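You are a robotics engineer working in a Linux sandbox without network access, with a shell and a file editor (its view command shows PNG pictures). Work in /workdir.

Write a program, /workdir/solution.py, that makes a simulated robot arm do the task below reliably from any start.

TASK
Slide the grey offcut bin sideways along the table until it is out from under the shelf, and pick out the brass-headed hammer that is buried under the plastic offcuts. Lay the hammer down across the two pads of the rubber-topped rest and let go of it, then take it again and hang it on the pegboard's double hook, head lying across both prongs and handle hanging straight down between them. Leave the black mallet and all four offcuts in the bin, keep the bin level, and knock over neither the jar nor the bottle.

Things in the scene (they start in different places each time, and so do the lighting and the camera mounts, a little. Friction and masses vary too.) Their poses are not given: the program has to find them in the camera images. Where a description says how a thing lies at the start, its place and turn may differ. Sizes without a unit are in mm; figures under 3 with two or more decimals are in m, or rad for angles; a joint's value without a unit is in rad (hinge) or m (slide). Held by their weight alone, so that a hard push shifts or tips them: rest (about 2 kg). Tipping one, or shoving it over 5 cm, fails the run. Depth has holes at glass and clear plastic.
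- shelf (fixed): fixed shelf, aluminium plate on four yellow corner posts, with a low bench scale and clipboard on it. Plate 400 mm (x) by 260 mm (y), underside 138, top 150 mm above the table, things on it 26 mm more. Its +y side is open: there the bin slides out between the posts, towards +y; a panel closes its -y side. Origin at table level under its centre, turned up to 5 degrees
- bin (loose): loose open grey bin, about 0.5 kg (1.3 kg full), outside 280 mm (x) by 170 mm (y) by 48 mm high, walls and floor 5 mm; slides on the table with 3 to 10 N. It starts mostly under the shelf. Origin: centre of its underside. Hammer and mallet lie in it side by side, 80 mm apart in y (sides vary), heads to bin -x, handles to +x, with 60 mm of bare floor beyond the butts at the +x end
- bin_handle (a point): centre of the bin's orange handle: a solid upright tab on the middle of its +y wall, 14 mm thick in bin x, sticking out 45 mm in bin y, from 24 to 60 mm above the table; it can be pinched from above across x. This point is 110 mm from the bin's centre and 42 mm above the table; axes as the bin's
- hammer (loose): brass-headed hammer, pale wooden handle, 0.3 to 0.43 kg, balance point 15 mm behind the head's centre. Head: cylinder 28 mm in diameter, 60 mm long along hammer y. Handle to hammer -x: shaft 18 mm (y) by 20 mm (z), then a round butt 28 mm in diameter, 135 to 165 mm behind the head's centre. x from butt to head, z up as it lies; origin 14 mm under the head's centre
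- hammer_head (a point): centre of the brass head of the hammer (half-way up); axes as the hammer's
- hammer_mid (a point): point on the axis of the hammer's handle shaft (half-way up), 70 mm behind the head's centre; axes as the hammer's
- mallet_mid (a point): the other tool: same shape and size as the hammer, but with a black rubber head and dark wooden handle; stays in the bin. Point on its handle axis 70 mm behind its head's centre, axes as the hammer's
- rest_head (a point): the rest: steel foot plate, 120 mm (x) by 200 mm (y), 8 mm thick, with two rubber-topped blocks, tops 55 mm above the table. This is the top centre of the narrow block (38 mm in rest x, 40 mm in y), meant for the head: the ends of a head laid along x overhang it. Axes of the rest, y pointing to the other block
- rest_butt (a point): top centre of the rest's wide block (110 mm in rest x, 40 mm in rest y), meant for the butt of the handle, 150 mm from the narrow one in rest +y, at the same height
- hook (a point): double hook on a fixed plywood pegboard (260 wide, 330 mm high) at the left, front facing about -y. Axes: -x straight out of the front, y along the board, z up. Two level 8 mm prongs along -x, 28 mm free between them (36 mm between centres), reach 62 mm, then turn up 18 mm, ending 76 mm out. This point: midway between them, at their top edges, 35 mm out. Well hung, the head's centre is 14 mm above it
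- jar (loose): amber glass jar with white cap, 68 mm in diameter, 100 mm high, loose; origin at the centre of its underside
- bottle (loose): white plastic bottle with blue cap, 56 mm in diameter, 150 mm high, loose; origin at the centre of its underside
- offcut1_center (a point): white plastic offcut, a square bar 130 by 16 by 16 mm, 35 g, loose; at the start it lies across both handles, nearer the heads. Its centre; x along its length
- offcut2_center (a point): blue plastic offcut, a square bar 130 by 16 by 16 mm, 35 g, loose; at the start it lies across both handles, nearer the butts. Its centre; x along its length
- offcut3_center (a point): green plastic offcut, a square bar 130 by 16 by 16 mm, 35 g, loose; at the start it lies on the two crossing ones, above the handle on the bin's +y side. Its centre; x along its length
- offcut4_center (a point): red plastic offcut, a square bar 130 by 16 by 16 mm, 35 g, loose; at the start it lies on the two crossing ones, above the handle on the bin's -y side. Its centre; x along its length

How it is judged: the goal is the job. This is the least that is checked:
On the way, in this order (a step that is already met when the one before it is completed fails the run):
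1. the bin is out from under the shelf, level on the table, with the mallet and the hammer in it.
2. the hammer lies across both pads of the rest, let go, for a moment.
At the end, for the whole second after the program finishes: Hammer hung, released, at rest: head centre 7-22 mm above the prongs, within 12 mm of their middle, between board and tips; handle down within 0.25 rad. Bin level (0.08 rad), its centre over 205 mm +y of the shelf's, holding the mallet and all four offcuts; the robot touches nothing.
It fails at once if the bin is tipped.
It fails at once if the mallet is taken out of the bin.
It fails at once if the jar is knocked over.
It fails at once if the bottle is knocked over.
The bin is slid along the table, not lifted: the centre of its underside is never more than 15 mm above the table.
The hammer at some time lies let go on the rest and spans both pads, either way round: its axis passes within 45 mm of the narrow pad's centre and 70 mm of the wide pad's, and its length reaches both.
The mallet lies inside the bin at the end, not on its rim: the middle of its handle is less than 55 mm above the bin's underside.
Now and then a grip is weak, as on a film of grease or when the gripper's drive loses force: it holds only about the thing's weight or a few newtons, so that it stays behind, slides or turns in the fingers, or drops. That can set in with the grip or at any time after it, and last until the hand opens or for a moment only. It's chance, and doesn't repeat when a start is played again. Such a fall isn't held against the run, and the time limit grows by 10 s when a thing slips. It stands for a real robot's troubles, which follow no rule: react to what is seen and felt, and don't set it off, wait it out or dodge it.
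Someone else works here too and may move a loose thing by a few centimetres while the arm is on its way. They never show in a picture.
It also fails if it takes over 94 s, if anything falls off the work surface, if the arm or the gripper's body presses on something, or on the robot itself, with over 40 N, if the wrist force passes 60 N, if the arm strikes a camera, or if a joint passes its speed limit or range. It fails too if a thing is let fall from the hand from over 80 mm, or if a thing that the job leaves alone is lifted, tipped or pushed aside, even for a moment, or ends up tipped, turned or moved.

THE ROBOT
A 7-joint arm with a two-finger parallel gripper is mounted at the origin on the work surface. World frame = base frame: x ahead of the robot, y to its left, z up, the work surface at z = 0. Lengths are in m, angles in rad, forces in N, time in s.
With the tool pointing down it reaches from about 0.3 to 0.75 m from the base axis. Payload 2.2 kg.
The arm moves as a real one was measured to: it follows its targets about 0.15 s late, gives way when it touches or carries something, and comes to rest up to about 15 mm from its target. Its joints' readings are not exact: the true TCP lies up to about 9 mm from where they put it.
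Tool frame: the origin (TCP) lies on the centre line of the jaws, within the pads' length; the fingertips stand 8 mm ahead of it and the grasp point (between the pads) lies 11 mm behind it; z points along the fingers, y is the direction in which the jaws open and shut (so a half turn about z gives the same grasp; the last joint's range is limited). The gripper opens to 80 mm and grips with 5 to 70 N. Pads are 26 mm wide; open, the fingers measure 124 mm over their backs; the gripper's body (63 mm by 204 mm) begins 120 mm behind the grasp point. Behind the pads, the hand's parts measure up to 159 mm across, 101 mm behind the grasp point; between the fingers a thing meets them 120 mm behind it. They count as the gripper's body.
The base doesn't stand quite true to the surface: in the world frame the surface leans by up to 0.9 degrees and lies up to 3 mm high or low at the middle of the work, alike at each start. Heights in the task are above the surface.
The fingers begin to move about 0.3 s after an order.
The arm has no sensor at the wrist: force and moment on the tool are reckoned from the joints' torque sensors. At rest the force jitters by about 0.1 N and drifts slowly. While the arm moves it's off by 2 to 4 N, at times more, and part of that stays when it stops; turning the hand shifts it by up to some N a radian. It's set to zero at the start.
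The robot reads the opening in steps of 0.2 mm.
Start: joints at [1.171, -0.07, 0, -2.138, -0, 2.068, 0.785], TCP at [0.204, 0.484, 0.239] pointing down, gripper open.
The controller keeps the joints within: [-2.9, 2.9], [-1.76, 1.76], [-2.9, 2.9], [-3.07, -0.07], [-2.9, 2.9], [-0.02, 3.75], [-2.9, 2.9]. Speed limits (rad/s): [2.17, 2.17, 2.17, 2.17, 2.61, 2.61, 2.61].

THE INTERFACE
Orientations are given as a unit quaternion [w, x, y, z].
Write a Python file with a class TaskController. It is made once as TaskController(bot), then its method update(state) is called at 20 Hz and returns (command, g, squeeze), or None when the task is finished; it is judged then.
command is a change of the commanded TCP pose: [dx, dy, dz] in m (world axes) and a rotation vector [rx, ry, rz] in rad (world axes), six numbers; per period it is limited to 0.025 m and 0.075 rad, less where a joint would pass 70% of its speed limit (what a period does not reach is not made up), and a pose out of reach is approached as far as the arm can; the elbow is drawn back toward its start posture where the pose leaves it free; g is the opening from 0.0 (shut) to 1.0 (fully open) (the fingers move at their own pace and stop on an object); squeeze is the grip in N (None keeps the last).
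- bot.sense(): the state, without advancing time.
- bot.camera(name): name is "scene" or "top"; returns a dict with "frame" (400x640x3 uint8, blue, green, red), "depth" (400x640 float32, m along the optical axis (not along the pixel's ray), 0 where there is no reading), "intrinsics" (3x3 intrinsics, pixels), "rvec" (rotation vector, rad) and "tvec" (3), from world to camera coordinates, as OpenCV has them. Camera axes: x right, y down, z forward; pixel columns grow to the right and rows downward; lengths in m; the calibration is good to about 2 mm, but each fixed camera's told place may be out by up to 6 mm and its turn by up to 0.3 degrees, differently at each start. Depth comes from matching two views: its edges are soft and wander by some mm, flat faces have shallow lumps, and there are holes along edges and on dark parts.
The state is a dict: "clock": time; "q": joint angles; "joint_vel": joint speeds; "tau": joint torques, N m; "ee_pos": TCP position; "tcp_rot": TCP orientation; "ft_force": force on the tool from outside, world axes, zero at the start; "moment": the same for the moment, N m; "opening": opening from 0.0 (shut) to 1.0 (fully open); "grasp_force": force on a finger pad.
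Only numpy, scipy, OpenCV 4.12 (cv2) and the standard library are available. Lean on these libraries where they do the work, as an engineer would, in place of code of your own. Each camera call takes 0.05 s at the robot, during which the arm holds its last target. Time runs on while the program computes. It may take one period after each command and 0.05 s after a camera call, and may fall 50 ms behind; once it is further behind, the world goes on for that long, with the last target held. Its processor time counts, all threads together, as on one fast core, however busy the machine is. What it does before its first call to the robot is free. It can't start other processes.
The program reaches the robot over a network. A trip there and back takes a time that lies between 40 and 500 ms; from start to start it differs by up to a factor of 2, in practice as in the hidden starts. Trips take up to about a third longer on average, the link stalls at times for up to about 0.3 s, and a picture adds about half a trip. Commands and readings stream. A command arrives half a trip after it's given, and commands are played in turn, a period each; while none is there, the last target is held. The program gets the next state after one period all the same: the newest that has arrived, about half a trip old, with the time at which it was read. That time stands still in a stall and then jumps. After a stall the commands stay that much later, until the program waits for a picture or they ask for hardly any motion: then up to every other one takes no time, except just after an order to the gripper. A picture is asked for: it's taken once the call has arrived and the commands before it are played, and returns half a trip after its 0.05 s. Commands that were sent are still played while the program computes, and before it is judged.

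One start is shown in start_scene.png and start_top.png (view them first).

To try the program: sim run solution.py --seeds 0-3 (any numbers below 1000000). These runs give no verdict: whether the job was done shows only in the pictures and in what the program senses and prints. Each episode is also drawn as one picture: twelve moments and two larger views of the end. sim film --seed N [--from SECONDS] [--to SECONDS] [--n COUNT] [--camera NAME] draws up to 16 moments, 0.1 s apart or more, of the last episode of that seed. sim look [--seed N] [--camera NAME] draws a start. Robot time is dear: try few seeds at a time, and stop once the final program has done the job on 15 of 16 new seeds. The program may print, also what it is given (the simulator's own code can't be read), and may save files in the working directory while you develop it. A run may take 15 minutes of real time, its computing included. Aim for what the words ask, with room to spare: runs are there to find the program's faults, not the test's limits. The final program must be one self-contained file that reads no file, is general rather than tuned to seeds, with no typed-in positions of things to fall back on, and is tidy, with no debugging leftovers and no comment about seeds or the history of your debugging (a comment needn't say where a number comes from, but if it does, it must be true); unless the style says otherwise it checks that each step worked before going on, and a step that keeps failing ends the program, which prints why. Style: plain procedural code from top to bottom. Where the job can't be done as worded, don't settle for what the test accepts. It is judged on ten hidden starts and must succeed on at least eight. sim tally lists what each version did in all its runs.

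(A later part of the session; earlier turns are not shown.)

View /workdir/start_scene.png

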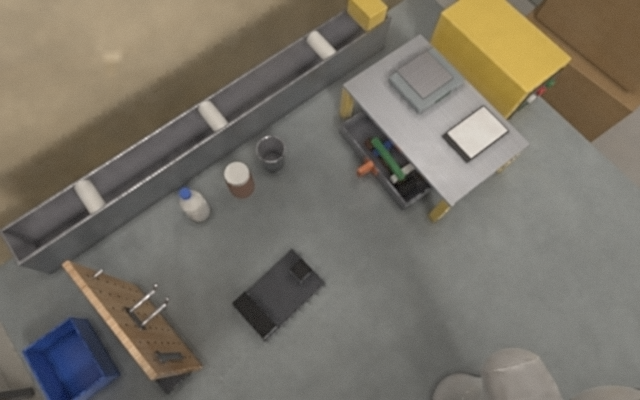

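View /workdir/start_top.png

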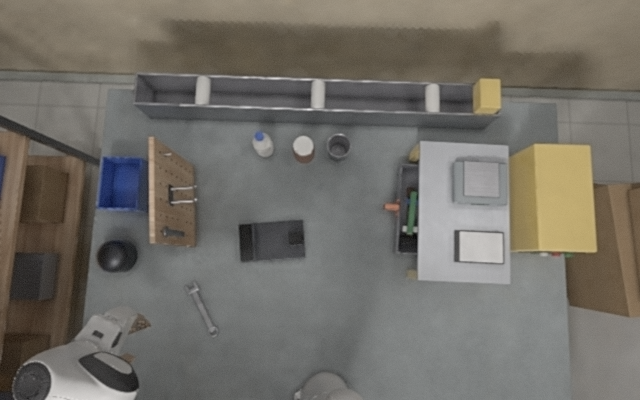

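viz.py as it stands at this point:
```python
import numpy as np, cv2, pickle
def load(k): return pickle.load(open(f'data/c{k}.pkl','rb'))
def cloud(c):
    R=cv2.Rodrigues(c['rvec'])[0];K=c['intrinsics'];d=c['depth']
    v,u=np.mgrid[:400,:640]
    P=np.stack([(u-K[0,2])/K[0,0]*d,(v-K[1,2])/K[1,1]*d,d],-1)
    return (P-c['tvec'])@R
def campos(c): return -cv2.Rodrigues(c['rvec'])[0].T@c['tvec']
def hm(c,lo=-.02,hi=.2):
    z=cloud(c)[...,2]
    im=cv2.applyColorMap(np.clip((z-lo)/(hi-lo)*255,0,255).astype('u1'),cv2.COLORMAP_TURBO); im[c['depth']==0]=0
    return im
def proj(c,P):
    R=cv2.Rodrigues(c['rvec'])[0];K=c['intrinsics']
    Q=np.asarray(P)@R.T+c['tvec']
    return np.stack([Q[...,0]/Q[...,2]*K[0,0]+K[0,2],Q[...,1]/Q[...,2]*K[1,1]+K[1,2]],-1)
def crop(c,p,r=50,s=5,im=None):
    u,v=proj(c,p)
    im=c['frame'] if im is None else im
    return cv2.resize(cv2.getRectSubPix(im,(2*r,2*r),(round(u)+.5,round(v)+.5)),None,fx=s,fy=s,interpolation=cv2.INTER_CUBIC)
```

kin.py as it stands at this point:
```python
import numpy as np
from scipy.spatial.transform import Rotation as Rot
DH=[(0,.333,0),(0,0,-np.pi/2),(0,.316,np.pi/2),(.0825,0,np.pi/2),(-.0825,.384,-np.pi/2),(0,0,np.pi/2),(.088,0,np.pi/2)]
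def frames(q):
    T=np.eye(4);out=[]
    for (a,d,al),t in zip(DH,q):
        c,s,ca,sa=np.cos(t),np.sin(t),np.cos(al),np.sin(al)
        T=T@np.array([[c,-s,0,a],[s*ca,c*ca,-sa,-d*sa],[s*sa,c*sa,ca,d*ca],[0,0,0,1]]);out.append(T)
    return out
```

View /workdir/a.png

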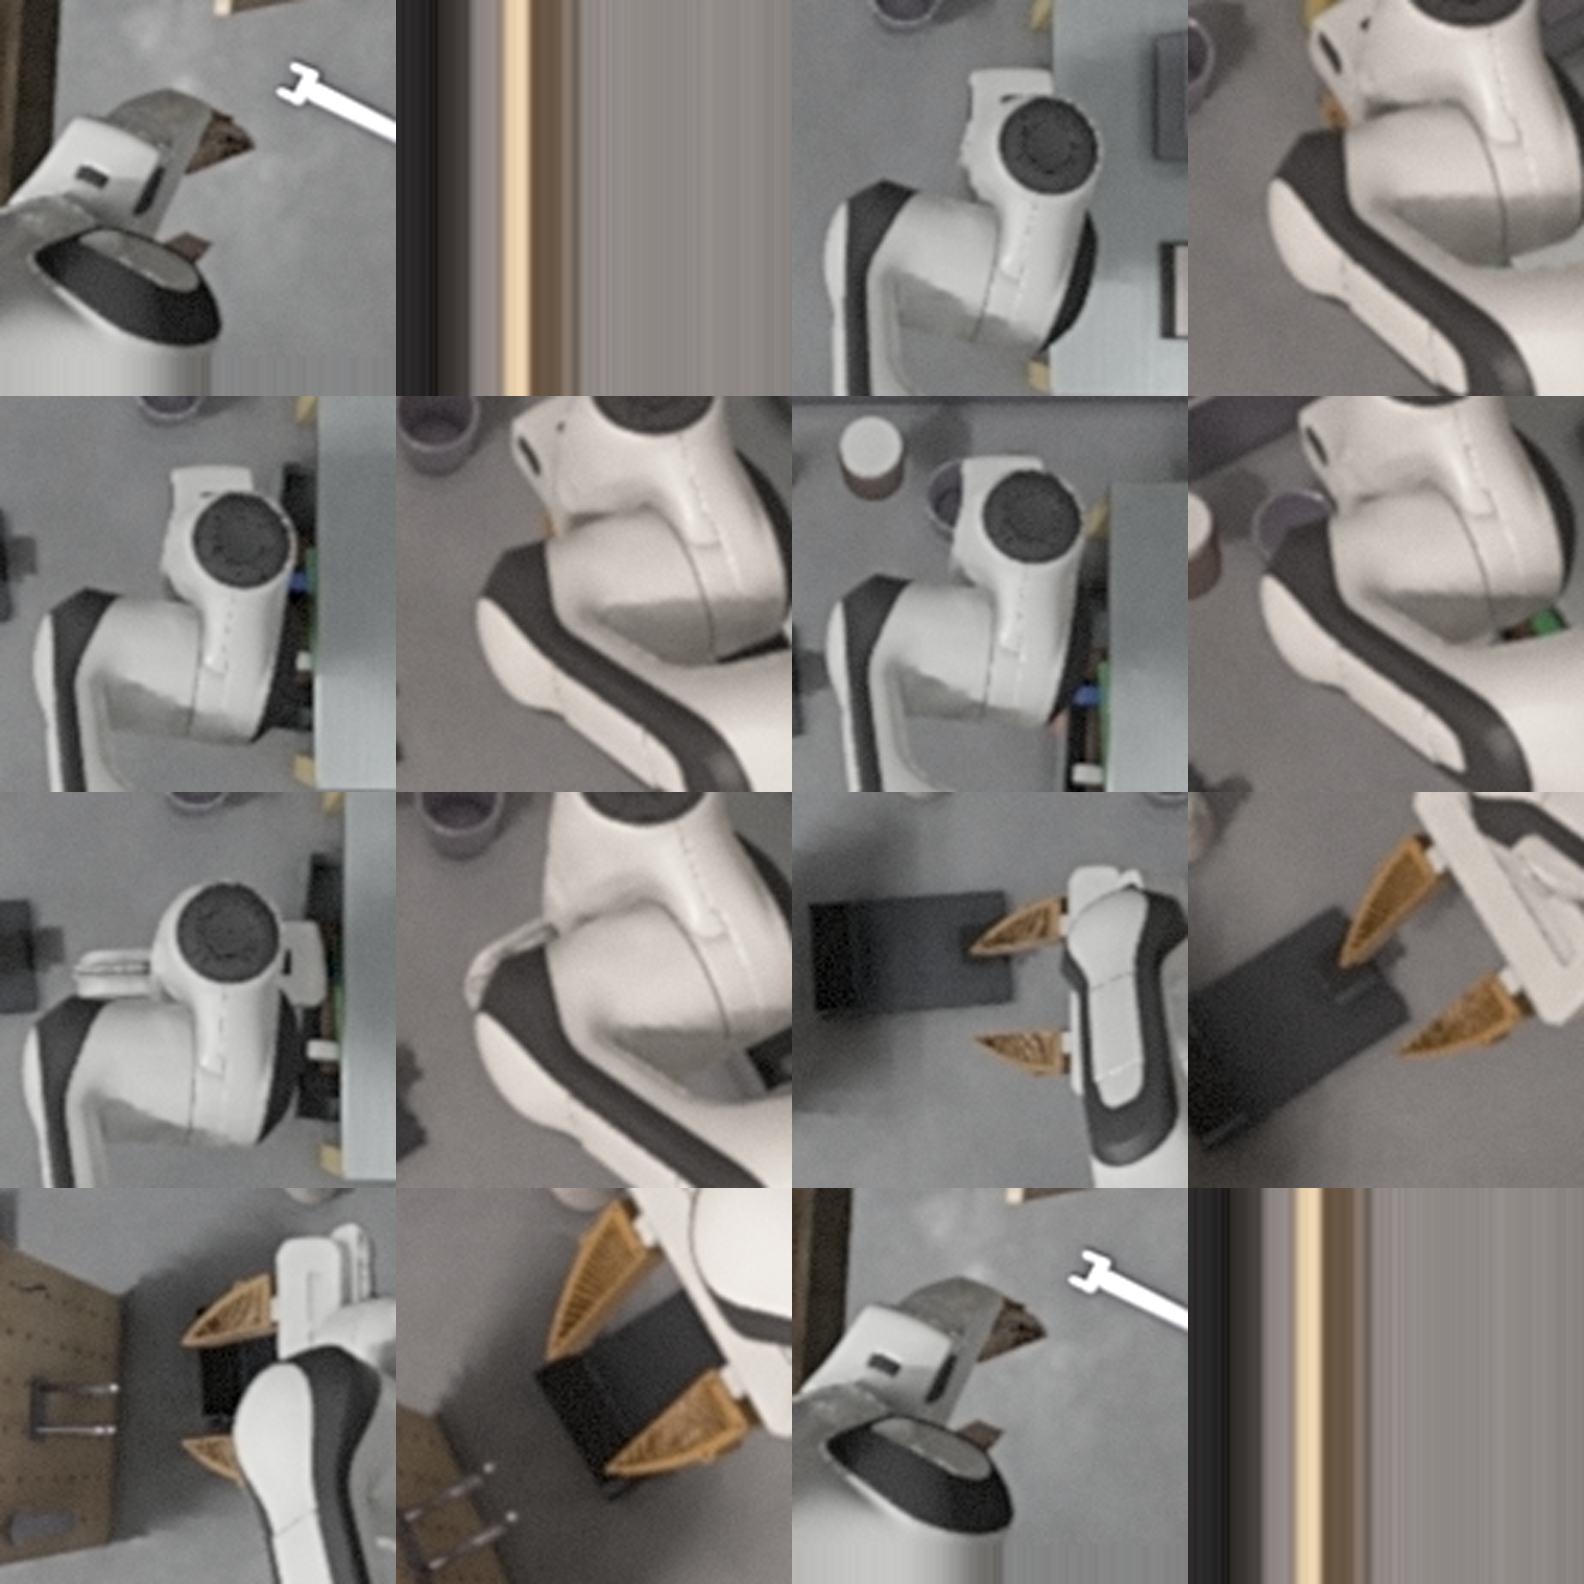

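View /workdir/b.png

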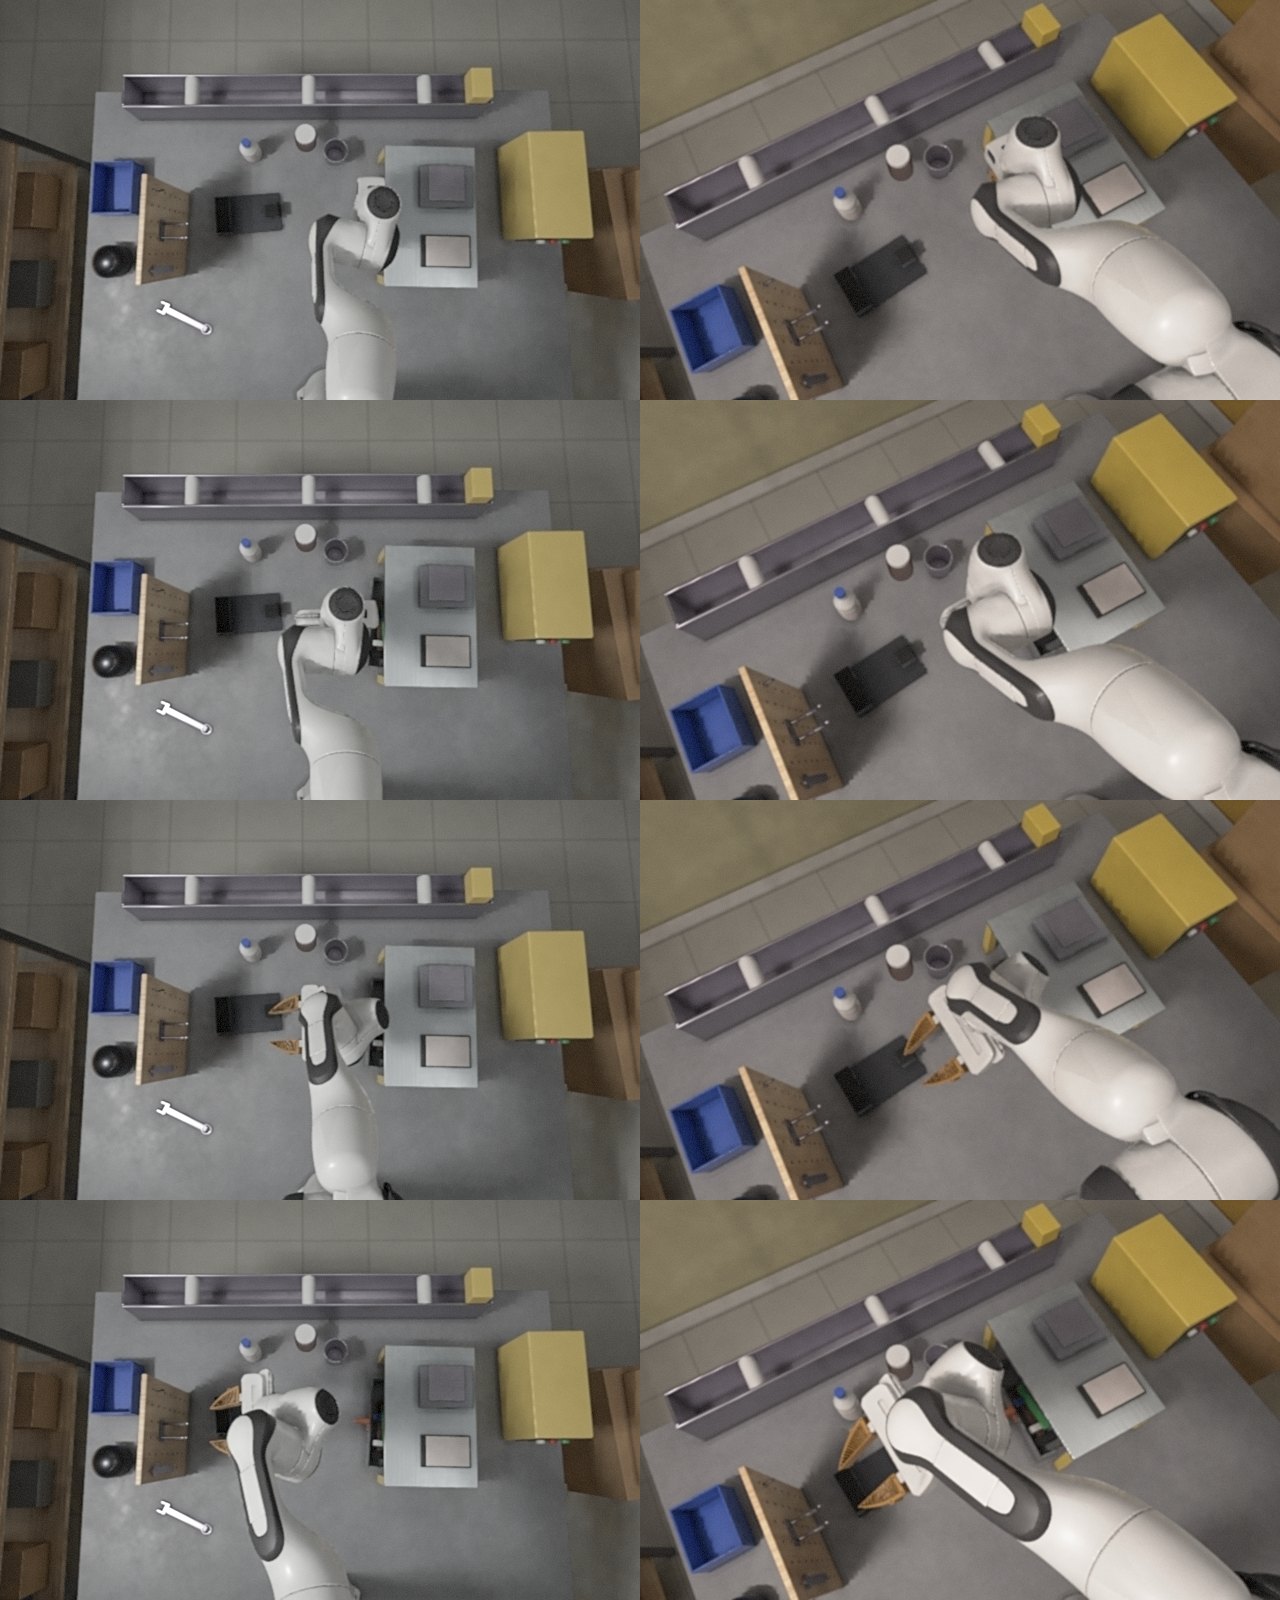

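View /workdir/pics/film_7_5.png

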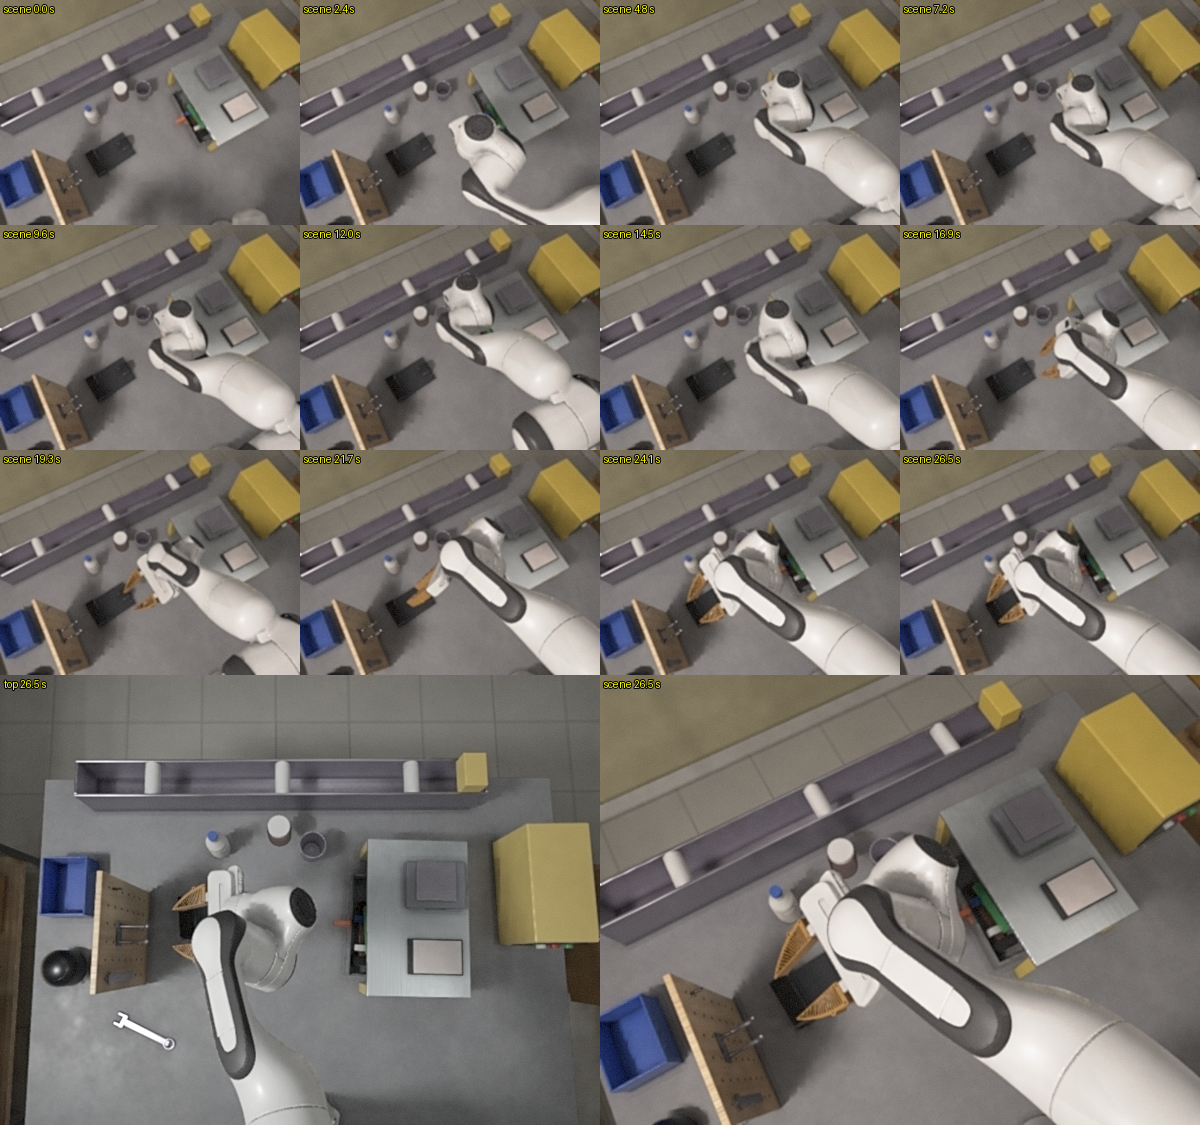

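```bash
cd /workdir; cat > t1.py <<'E'
from viz import *;from kin import *
log,pics=pickle.load(open('ex1.pkl','rb'))
rows=[]
for p in pics[5:7]:
  st=p['st'];R=Rot.from_quat(st['tcp_rot'],scalar_first=True).as_matrix()
  for n in ('top','scene'):
    c=p[n];sg=np.sign(((campos(c)-st['ee_pos'])@R)[0])
    zz,yy=np.mgrid[-.2:.03:.0005,-.12:.12:.0005]
    P=np.stack([np.full_like(zz,.013*sg),yy,zz],-1)@R.T+st['ee_pos']
    uv=proj(c,P).astype('f4')
    a=cv2.remap(c['frame'],uv[...,0],uv[...,1],cv2.INTER_CUBIC)
    T=(cloud(c)-st['ee_pos'])@R
    h=cv2.applyColorMap(np.clip((T[...,0]*sg+.02)/.07*255,0,255).astype('u1'),cv2.COLORMAP_TURBO);h[c['depth']==0]=0
    b=cv2.remap(h,uv[...,0],uv[...,1],cv2.INTER_NEAREST)
    for im in (a,b): im[::40]//=2;im[:,::40]//=2
    rows.append(np.vstack([a,b]))
cv2.imwrite('a.png',np.hstack(rows))
# board
rows=[]
for k in range(6):
  for n in ('top','scene'):
    c=load(k)[n][0];P=cloud(c);ok=c['depth']>0
    m=ok&(P[...,0]>.25)&(P[...,0]<.75)&(P[...,1]>-.6)&(P[...,1]<.35)&(abs(P[...,2])<.025)
    Q=P[m]
    for i in range(4):
      A=np.c_[Q[:,0],Q[:,1],np.ones(len(Q))];w=np.linalg.lstsq(A,Q[:,2],rcond=None)[0];r=Q[:,2]-A@w;Q=Q[abs(r)<2.5*r.std()]
    nz=np.array([-w[0],-w[1],1]);nz/=np.linalg.norm(nz);L=Rot.from_rotvec(np.cross([0,0,1],nz)).as_matrix();o=np.array([0,0,w[2]])
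    T=(P-o)@L
    Q=T[ok&(T[...,0]>.31)&(T[...,1]>.3)&(T[...,1]<.55)&(T[...,2]>.17)&(T[...,2]<.31)]
    for i in range(5):
      A=np.c_[Q[:,0],np.ones(len(Q))];w=np.linalg.lstsq(A,Q[:,1],rcond=None)[0];r=Q[:,1]-A@w;Q=Q[abs(r)<2.2*r.std()]
    xm=np.percentile(Q[:,0],[1,99]).mean();O=np.array([xm,w[0]*xm+w[1],0]);e=np.array([1,w[0],0]);e/=np.linalg.norm(e);nn=np.array([e[1],-e[0],0])
    zz,ss=np.mgrid[.38:0:-.001,-.16:.16:.001]
    uv=proj(c,(O+ss[...,None]*e+zz[...,None]*[0,0,1])@L.T+o).astype('f4')
    a=cv2.remap(c['frame'],uv[...,0],uv[...,1],cv2.INTER_CUBIC);a[30::50]//=2;a[:,160]//=2;rows.append(a)
    B=np.stack([(T-O)@e,(T-O)@nn,T[...,2]],-1)[ok];pr=B[(abs(B[:,0])<.05)&(B[:,1]>.02)&(B[:,1]<.06)&(B[:,2]>.12)]
    print(k,n,O.round(4),w[0].round(3),r.std().round(4),len(pr),np.percentile(pr[:,2],[25,50,75,95]).round(3) if len(pr) else '',pr[:,0].mean().round(4) if len(pr) else '')
cv2.imwrite('b.png',np.vstack([np.hstack(rows[i*4:i*4+4]) for i in range(3)]))
E
python3 t1.py
```

View /workdir/a.png

View /workdir/b.png

```text
0 top [0.4775 0.4473 0.    ] 0.053 0.003 16 [0.154 0.174 0.184 0.19 ] -0.0172
0 scene [0.478  0.4376 0.    ] 0.035 0.0023 33 [0.185 0.189 0.198 0.203] -0.0048
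1 top [0.5978 0.4253 0.    ] 0.033 0.0022 12 [0.152 0.177 0.181 0.186] 0.0065
1 scene [0.5837 0.4252 0.    ] 0.008 0.0014 33 [0.175 0.18  0.186 0.191] 0.0238
2 top [0.4779 0.3749 0.    ] 0.112 0.0019 5 [0.185 0.188 0.19  0.193] 0.0245
2 scene [0.4666 0.3785 0.    ] 0.123 0.0015 2 [0.17  0.17  0.171 0.171] -0.0088
3 top [0.5842 0.4379 0.    ] 0.099 0.0024 6 [0.185 0.186 0.187 0.191] -0.0045
3 scene [0.5847 0.4423 0.    ] 0.116 0.0016 61 [0.176 0.182 0.185 0.195] 0.0128
4 top [0.5463 0.3712 0.    ] 0.042 0.0022 1 [0.131 0.131 0.131 0.131] 0.029
4 scene [0.5413 0.3715 0.    ] 0.063 0.002 33 [0.171 0.175 0.178 0.186] 0.0226
5 top [0.4844 0.4368 0.    ] -0.008 0.0021 20 [0.178 0.184 0.188 0.193] 0.0038
5 scene [0.4785 0.4355 0.    ] -0.0 0.0017 84 [0.165 0.181 0.188 0.199] 0.0048
```

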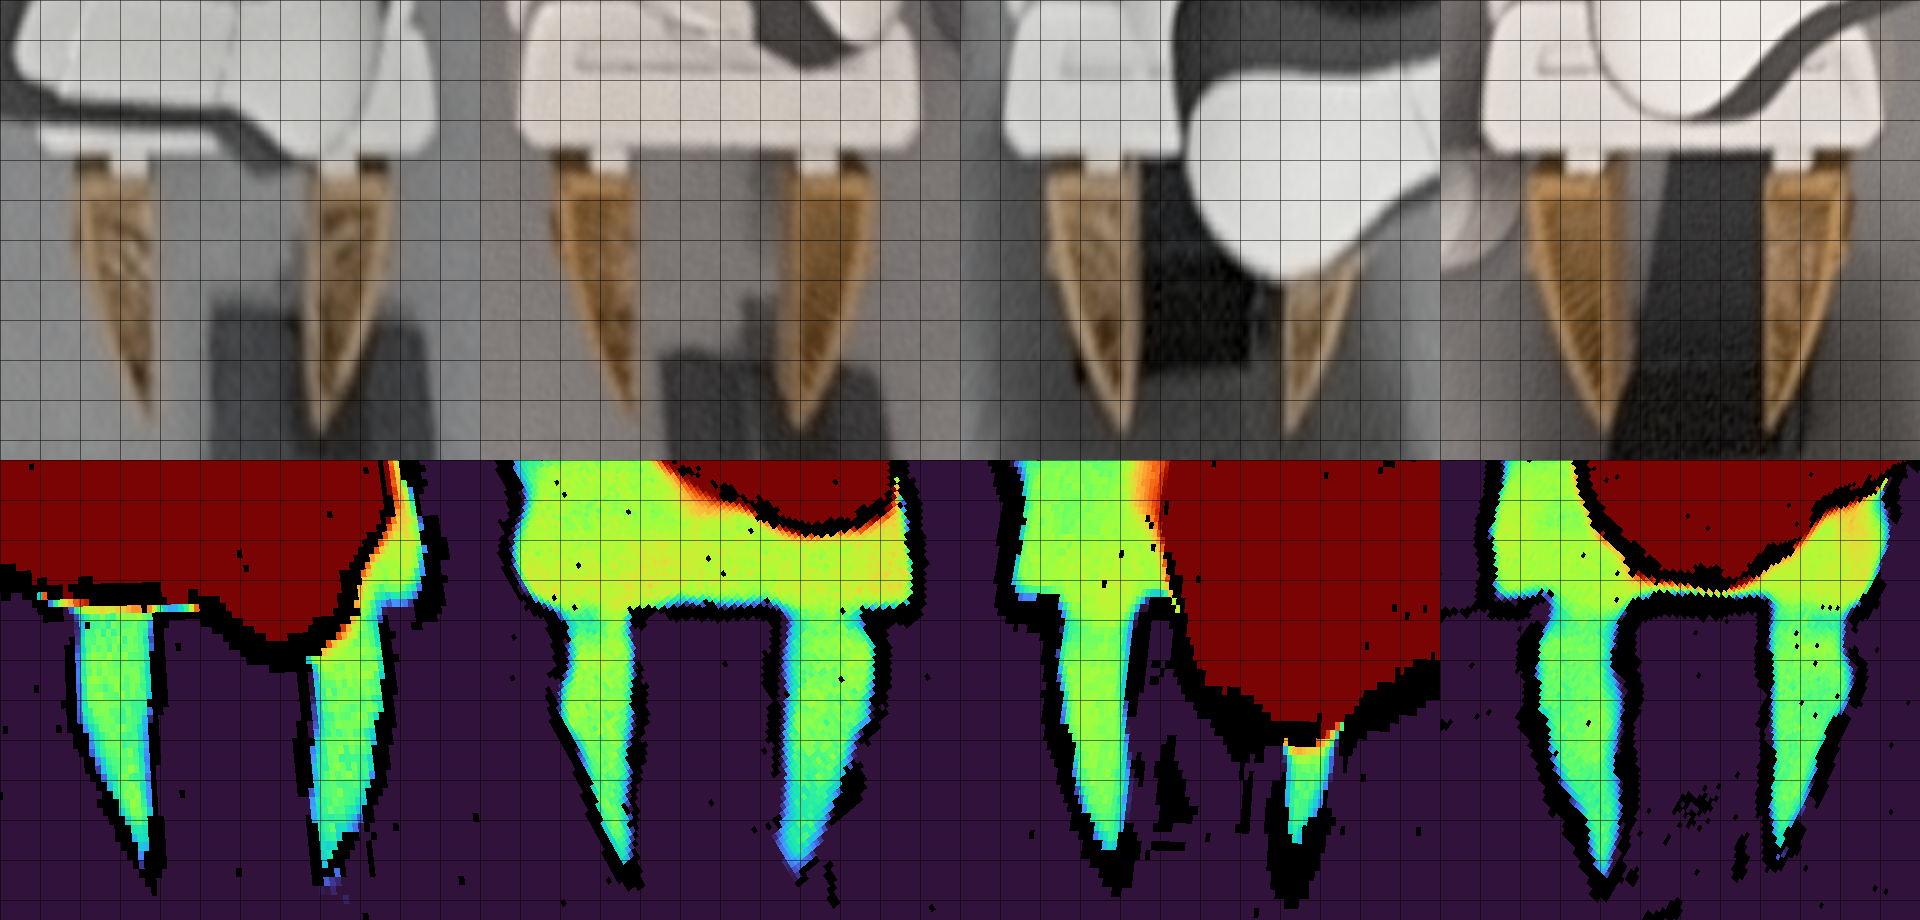

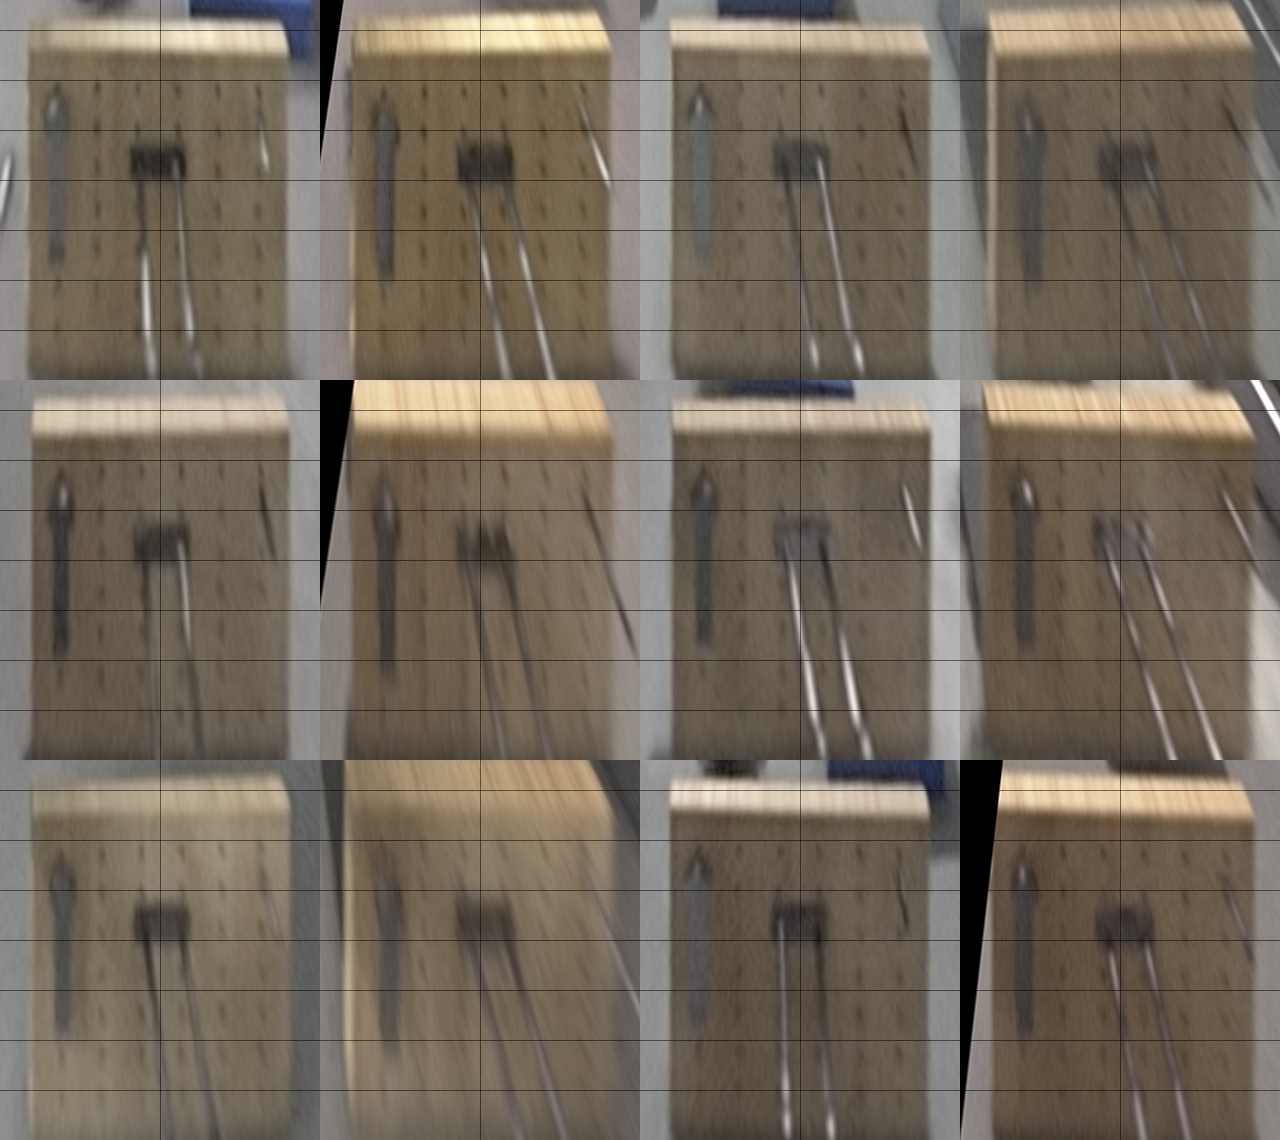

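```bash
cd /workdir; cat > t2.py <<'E'
from viz import *;from kin import *
from scipy.optimize import least_squares
log,pics=pickle.load(open('ex1.pkl','rb'))
def jac(q):
    F=frames(q);p=F[-1][:3,3]+.3043*F[-1][:3,2]
    return np.array([np.r_[np.cross(T[:3,2],p-T[:3,3]),T[:3,2]] for T in F]).T
q=np.array([l[0]['q'] for l in log]);v=np.array([l[0]['joint_vel'] for l in log])
P=np.array([l[1] for l in log]);R=Rot.from_quat([l[2] for l in log]);E=np.array([l[0]['ee_pos'] for l in log]);Q=Rot.from_quat([l[0]['tcp_rot'] for l in log],scalar_first=True)
J=np.array([jac(x) for x in q])
s=np.zeros(7);S=[]
for i in range(len(q)):
    if i: s=np.clip(s+(q[i]-q[i-1])/.002,-1,1)
    S.append(s)
S=np.array(S)
for D in (1,2,3,4):
    i=np.arange(10,len(q));e=np.c_[P[i-D]-E[i],(R[i-D]*Q[i].inv()).as_rotvec()]
    W=np.array([1,1,1,.3,.3,.3])
    A=np.concatenate([J[i]*S[i][:,None],J[i]*v[i][:,None]],2)*W[:,None]
    w=np.linalg.lstsq(A.reshape(-1,14),(e*W).ravel(),rcond=None)[0];r=e*W-A@w
    print(D,w[:7].round(4),w[7:].round(3),(r.std(0)*1000).round(1))
for i in range(84,130,2): print(i,q[i].round(3),v[i].round(2))
E
python3 t2.py
```

```text
1 [ 0.0013 -0.0009 -0.0008  0.0002  0.0079  0.0112  0.0144] [0.134 0.165 0.143 0.152 0.183 0.159 0.181] [4.5 3.  3.6 3.2 4.  3.4]
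2 [ 0.0009 -0.0006 -0.001   0.0005  0.0084  0.0116  0.0149] [0.088 0.122 0.096 0.108 0.133 0.113 0.132] [3.9 2.4 2.8 3.1 3.4 2.3]
3 [ 0.0005 -0.0004 -0.0012  0.0007  0.0088  0.0121  0.0156] [0.04  0.076 0.048 0.063 0.082 0.066 0.081] [3.6 2.2 2.4 3.  3.1 2.1]
4 [ 0.0003 -0.0003 -0.0013  0.0008  0.0092  0.0125  0.0162] [-0.009  0.029 -0.001  0.015  0.03   0.016  0.03 ] [3.4 2.1 2.2 2.9 2.9 2.3]
84 [ 0.225  0.089 -0.394 -2.298  0.051  2.362 -1.002] [-0.03 -0.    0.25 -0.05  0.   -0.    0.11]
86 [ 0.224  0.089 -0.368 -2.306  0.051  2.366 -0.984] [-0.    0.    0.28 -0.11 -0.    0.09  0.22]
88 [ 0.224  0.09  -0.342 -2.317  0.051  2.377 -0.962] [-0.    0.03  0.23 -0.1   0.    0.13  0.21]
90 [ 0.224  0.094 -0.323 -2.325  0.051  2.389 -0.945] [-0.02  0.04  0.15 -0.05 -0.    0.09  0.13]
92 [ 0.218  0.096 -0.311 -2.327  0.051  2.395 -0.938] [-0.1   0.02  0.1   0.   -0.    0.03  0.02]
94 [ 0.206  0.097 -0.302 -2.327  0.051  2.397 -0.938] [-0.14  0.    0.09  0.    0.    0.01  0.  ]
96 [ 0.193  0.097 -0.293 -2.327  0.051  2.397 -0.938] [-0.12  0.    0.1   0.   -0.    0.   -0.  ]
98 [ 0.182  0.097 -0.282 -2.327  0.051  2.398 -0.938] [-0.1 -0.   0.1 -0.  -0.   0.  -0. ]
100 [ 0.173  0.097 -0.272 -2.327  0.051  2.398 -0.938] [-0.08  0.    0.1  -0.   -0.    0.    0.  ]
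102 [ 0.164  0.097 -0.263 -2.327  0.051  2.398 -0.938] [-0.09  0.    0.09  0.    0.    0.    0.  ]
104 [ 0.155  0.097 -0.254 -2.327  0.051  2.398 -0.938] [-0.09 -0.    0.09  0.   -0.    0.   -0.  ]
106 [ 0.146  0.097 -0.245 -2.327  0.051  2.399 -0.938] [-0.09  0.    0.08 -0.   -0.    0.   -0.  ]
108 [ 0.138  0.097 -0.237 -2.327  0.051  2.399 -0.938] [-0.08  0.    0.08  0.   -0.    0.   -0.  ]
110 [ 0.121  0.097 -0.22  -2.327  0.051  2.399 -0.938] [-0.01  0.    0.01 -0.   -0.    0.    0.  ]
112 [ 0.119  0.097 -0.218 -2.327  0.051  2.4   -0.938] [-0.03  0.    0.04 -0.    0.    0.03  0.  ]
114 [ 0.114  0.097 -0.213 -2.327  0.051  2.403 -0.938] [-0.06 -0.    0.07 -0.    0.    0.02  0.01]
116 [ 0.108  0.097 -0.206 -2.327  0.051  2.404 -0.937] [-0.07  0.    0.07  0.    0.    0.    0.  ]
118 [ 0.101  0.097 -0.199 -2.327  0.051  2.404 -0.937] [-0.07  0.    0.07  0.    0.   -0.   -0.  ]
120 [ 0.094  0.097 -0.193 -2.327  0.051  2.404 -0.937] [-0.07 -0.    0.06  0.   -0.    0.    0.  ]
122 [ 0.087  0.097 -0.186 -2.327  0.051  2.404 -0.937] [-0.06  0.    0.06  0.   -0.    0.    0.  ]
124 [ 0.081  0.097 -0.18  -2.327  0.051  2.404 -0.937] [-0.06  0.    0.06  0.    0.    0.    0.  ]
126 [ 0.075  0.097 -0.174 -2.326  0.051  2.404 -0.937] [-0.06  0.    0.06  0.03 -0.    0.    0.  ]
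128 [ 0.07   0.098 -0.168 -2.322  0.051  2.404 -0.936] [-0.05  0.01  0.06  0.04 -0.   -0.    0.01]
```

```bash
cd /workdir; cat >> t2.py <<'E'
print()
for hw in (.0005,.002,.005,.01):
  s=np.zeros(7);S=[]
  for i in range(len(q)):
    if i: s=np.clip(s+(q[i]-q[i-1])/hw,-1,1)
    S.append(s)
  S=np.array(S);D=3
  i=np.arange(10,len(q)-1);e=np.c_[P[i-D]-E[i],(R[i-D]*Q[i].inv()).as_rotvec()]
  acc=(v[i+1]-v[i-1])/.1
  A=np.concatenate([J[i]*S[i][:,None],J[i]*v[i][:,None],J[i]*acc[:,None],J[i]],2)*W[:,None]
  w=np.linalg.lstsq(A.reshape(-1,28),(e*W).ravel(),rcond=None)[0];r=e*W-A@w
  print(hw,w.reshape(4,7).round(4),(r.std(0)*1000).round(1))
for k in range(0,len(i),8): print(i[k],(r[k]*1000).round(1),S[i[k]].round(1))
E
python3 t2.py | tail -76
```

```text
128 [ 0.07   0.098 -0.168 -2.322  0.051  2.404 -0.936] [-0.05  0.01  0.06  0.04 -0.   -0.    0.01]

0.0005 [[ 0.0006  0.0003  0.0002  0.0001  0.0092  0.0111  0.0136]
 [ 0.0357  0.0745  0.0421  0.0658  0.0746  0.0682  0.0817]
 [ 0.0015  0.0043  0.0012  0.0024 -0.0021  0.0024 -0.0015]
 [ 0.0195  0.0003 -0.0199  0.0037 -0.0024 -0.0024  0.0073]] [3.5 1.9 2.  2.5 3.  2. ]
0.002 [[ 0.0006  0.0005  0.0001  0.0002  0.0088  0.0109  0.0131]
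 [ 0.0349  0.0736  0.0429  0.0651  0.0758  0.0694  0.0823]
 [ 0.0015  0.0044  0.0012  0.0025 -0.0018  0.0037 -0.0014]
 [ 0.0197  0.0003 -0.0201  0.0037 -0.0027 -0.0023  0.0075]] [3.6 1.9 2.  2.6 3.1 2. ]
0.005 [[ 0.0006  0.0006 -0.0002  0.0005  0.0082  0.0107  0.0125]
 [ 0.0347  0.0726  0.0444  0.064   0.0777  0.0705  0.083 ]
 [ 0.0016  0.0046  0.0011  0.0028 -0.0013  0.005  -0.0013]
 [ 0.0202  0.0003 -0.0204  0.0038 -0.0032 -0.0023  0.0078]] [3.7 1.9 2.  2.8 3.2 2. ]
0.01 [[ 0.0006  0.0011 -0.0003  0.0001  0.0077  0.0106  0.0115]
 [ 0.0347  0.0711  0.0454  0.0648  0.0797  0.072   0.0841]
 [ 0.0016  0.0048  0.0009  0.0031 -0.0011  0.0063 -0.0013]
 [ 0.023   0.0002 -0.0232  0.0043 -0.0039 -0.0021  0.0081]] [3.7 2.  2.  2.9 3.4 2. ]
10 [-4.7 -8.  -0.5  1.4 -0.8  0.1] [-1.  -1.  -1.  -1.  -0.2  0.  -1. ]
18 [-9.   1.3 -1.9  5.  -2.1 -2.8] [-1. -1. -1. -1. -1. -1. -1.]
26 [-6.4  1.5 -0.2  0.8 -2.6 -3.5] [-1. -1. -1. -1. -1. -1. -1.]
34 [-1.6 -1.5  1.7 -3.4 -4.   1. ] [-1. -1. -1. -1. -1. -1. -1.]
42 [-2.4 -1.9 -0.2 -4.6  2.1 -6.3] [-1.  1. -1. -1. -1.  1. -1.]
50 [ 5.  -0.2 -1.8 -6.3  3.4 -3.1] [-1.  1. -1.  1.  1.  1. -1.]
58 [ 2.9 -0.1 -3.3 -0.6  1.   0.4] [-1.   1.  -0.2  1.   1.   1.  -1. ]
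66 [-1.3  1.3  0.5  3.4 -0.5  2.2] [-1.  1.  1.  1.  1.  1. -1.]
74 [-1.8  1.   1.3  1.7 -0.5  2.5] [-1.  1.  1.  1.  1.  1. -1.]
82 [-3.   0.4 -0.8 -0.4 -0.7 -1.5] [-1.   0.9  1.   1.   1.   1.  -1. ]
90 [-0.1 -3.1 -2.5 -1.6 -3.6  2.3] [-1.  1.  1. -1.  1.  1.  1.]
98 [-0.7 -0.4 -2.  -2.5 -2.7  2.1] [-1.  1.  1. -1.  1.  1.  1.]
106 [-0.9 -1.4 -1.5 -3.5 -2.6  2. ] [-1.  1.  1. -1.  1.  1.  1.]
114 [ 2.  -2.2 -1.5 -4.3 -1.6  2.1] [-1.  1.  1. -1.  1.  1.  1.]
122 [ 1.6 -2.5 -1.4 -5.  -1.2  2.3] [-1.  1.  1. -1.  1.  1.  1.]
130 [ 1.8 -2.9 -2.9 -5.4  0.3  2.5] [-1.   1.   1.  -0.2  1.   1.   1. ]
138 [ 1.9 -2.5 -2.4 -4.9 -0.   2. ] [-1.   1.   1.  -0.1  0.7  1.   1. ]
146 [ 1.7 -2.3 -2.3 -4.3 -0.2  1.5] [-1.   1.   1.  -0.1  0.4  1.   1. ]
154 [ 1.7 -1.4 -2.2 -4.  -0.3  1.3] [-1.   1.   1.  -0.1  0.2  1.   1. ]
162 [ 1.5 -1.1 -2.1 -3.4 -0.4  0.8] [-1.   1.   1.  -0.1 -0.1  1.   1. ]
170 [-1.1 -0.8 -0.1 -3.   1.   0.3] [-1.   1.   1.   0.2 -0.3  1.   1. ]
178 [-1.2 -0.6 -0.1 -2.8  1.   0.1] [-1.   1.   1.   0.4 -0.5  1.   1. ]
186 [-3.7 -0.3  2.  -2.4  2.4 -0.1] [-1.   1.   1.   0.9 -0.6  1.   1. ]
194 [-4.  -0.2  1.7 -2.2  2.5 -0.4] [-1.   1.   1.   0.9 -0.7  1.   1. ]
202 [-1.7 -0.3 -4.5 -0.9  9.4 -0.8] [-1.   1.   1.   1.  -0.7  0.5  1. ]
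210 [ 0.7  0.8  0.3  1.   5.7 -1.1] [-1.   1.   1.   1.  -0.7 -1.   1. ]
218 [ 0.1  0.8  2.3  0.7  2.9 -1.2] [-1.   1.   1.   1.  -0.7 -1.   1. ]
226 [ 0.1  0.6  2.3  0.3  2.9 -1. ] [-1.   1.   1.   1.  -0.7 -1.   1. ]
234 [-1.4  1.   3.  -0.1  1.9  0.2] [-1.   1.   1.   1.  -0.7 -1.   1. ]
242 [-7.   0.8  2.5 -1.  -1.5  0.8] [-0.4 -1.   1.  -1.  -0.7 -1.   1. ]
250 [-1.4 -0.6  1.  -1.4 -7.5  0.8] [ 1.  -1.  -1.  -1.  -0.8 -1.   1. ]
258 [  1.5  -0.1   0.5  -0.3 -10.1  -0.4] [ 1.  -1.  -1.  -1.  -1.  -0.9  1. ]
266 [-0.4  0.9 -0.1 -1.  -6.4 -1.4] [ 1. -1. -1. -1. -1. -0.  1.]
274 [-1.2  0.8 -0.5 -1.  -5.2 -1.4] [ 1.  -1.  -1.  -1.  -1.   0.2  1. ]
282 [-1.3 -0.1 -0.6 -1.  -5.1 -1.6] [ 1.  -1.  -0.8 -1.  -1.   0.2  1. ]
290 [-6.6  3.3 -0.7  6.1 -2.1  3.6] [ 1.  -1.  -0.3 -1.  -1.   1.   0.3]
298 [-5.1  0.3 -0.7 -1.3 -4.5  0.4] [ 1.  -1.   0.2 -1.   1.   1.  -1. ]
306 [-6.7  1.6 -0.1 -0.4  0.   0.5] [ 1. -1. -1. -1.  1.  1. -1.]
314 [ 5.5 -1.8  0.8  1.6 -1.  -0. ] [ 1.  -0.9 -1.  -0.   1.  -1.  -1. ]
322 [ 3.6 -1.4  1.7  4.7 -0.   2.1] [ 1.  1. -1.  1.  1. -1. -1.]
330 [ 1.6  1.7  4.1  6.6 -0.6  2.9] [ 0.5  1.  -1.   1.   1.  -1.  -1. ]
338 [ 5.1  1.1  3.1  1.  -4.9 -3. ] [-1.   1.   1.   0.7  1.  -0.3 -1. ]
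346 [ 3.5  1.8  1.5  2.4 -3.9 -2.2] [-1.   1.   1.   0.7  1.   1.  -1. ]
354 [ 1.4  2.1  1.2  1.7 -3.7 -1.1] [-1.  1.  1.  1.  1.  1. -1.]
362 [ 0.9  1.3  0.8  0.6 -3.4 -0.8] [-1.  1.  1.  1.  1.  1. -1.]
370 [-12.    1.3  -0.1  -0.6   8.3   0.5] [-1.  -0.8  1.   1.   1.   1.  -0.4]
378 [-5.7 -2.3 -8.1 -2.5  2.3  1.9] [-0.9 -1.   1.   1.  -1.  -1.   1. ]
386 [-1.5 -0.4  0.3 -1.3  2.7  1.8] [ 0.7 -1.   1.   1.  -1.  -1.   1. ]
394 [-1.2 -0.5 -0.7 -1.3  3.   1.3] [ 0.7 -0.9  1.   1.  -1.  -1.   1. ]
402 [-1.  -0.4 -0.4 -1.   3.   0.9] [ 0.8 -0.9  1.   1.  -1.  -1.   1. ]
410 [-0.6 -0.3 -0.1 -0.4  3.4  0.1] [ 0.8 -0.9  1.   1.  -1.  -1.   1. ]
418 [-0.3 -0.6  0.1  0.1  4.2 -1.1] [ 0.9 -0.9  1.   1.  -1.  -1.   1. ]
426 [ 2.9  0.   0.  -0.1  0.  -1.8] [ 1.  -0.9  0.7  1.  -1.  -1.   1. ]
434 [ 6.9  3.3  0.2  3.3 -3.1 -4. ] [ 1.  -0.9  1.   1.  -1.  -0.3  1. ]
442 [ 4.6  5.2  0.3  6.3 -1.  -1.8] [ 1.  -0.6  1.   1.  -0.4  1.   1. ]
450 [ 4.4  4.4 -0.   3.8 -1.9 -1.8] [1.  0.5 1.  1.  0.7 1.  1. ]
458 [ 4.2  3.6  0.2  3.3 -1.7 -2. ] [1.  0.8 1.  1.  1.  1.  1. ]
466 [ 4.1  3.5  0.2  3.  -1.8 -1.8] [ 1.   0.8 -0.4  1.   1.   1.   1. ]
```

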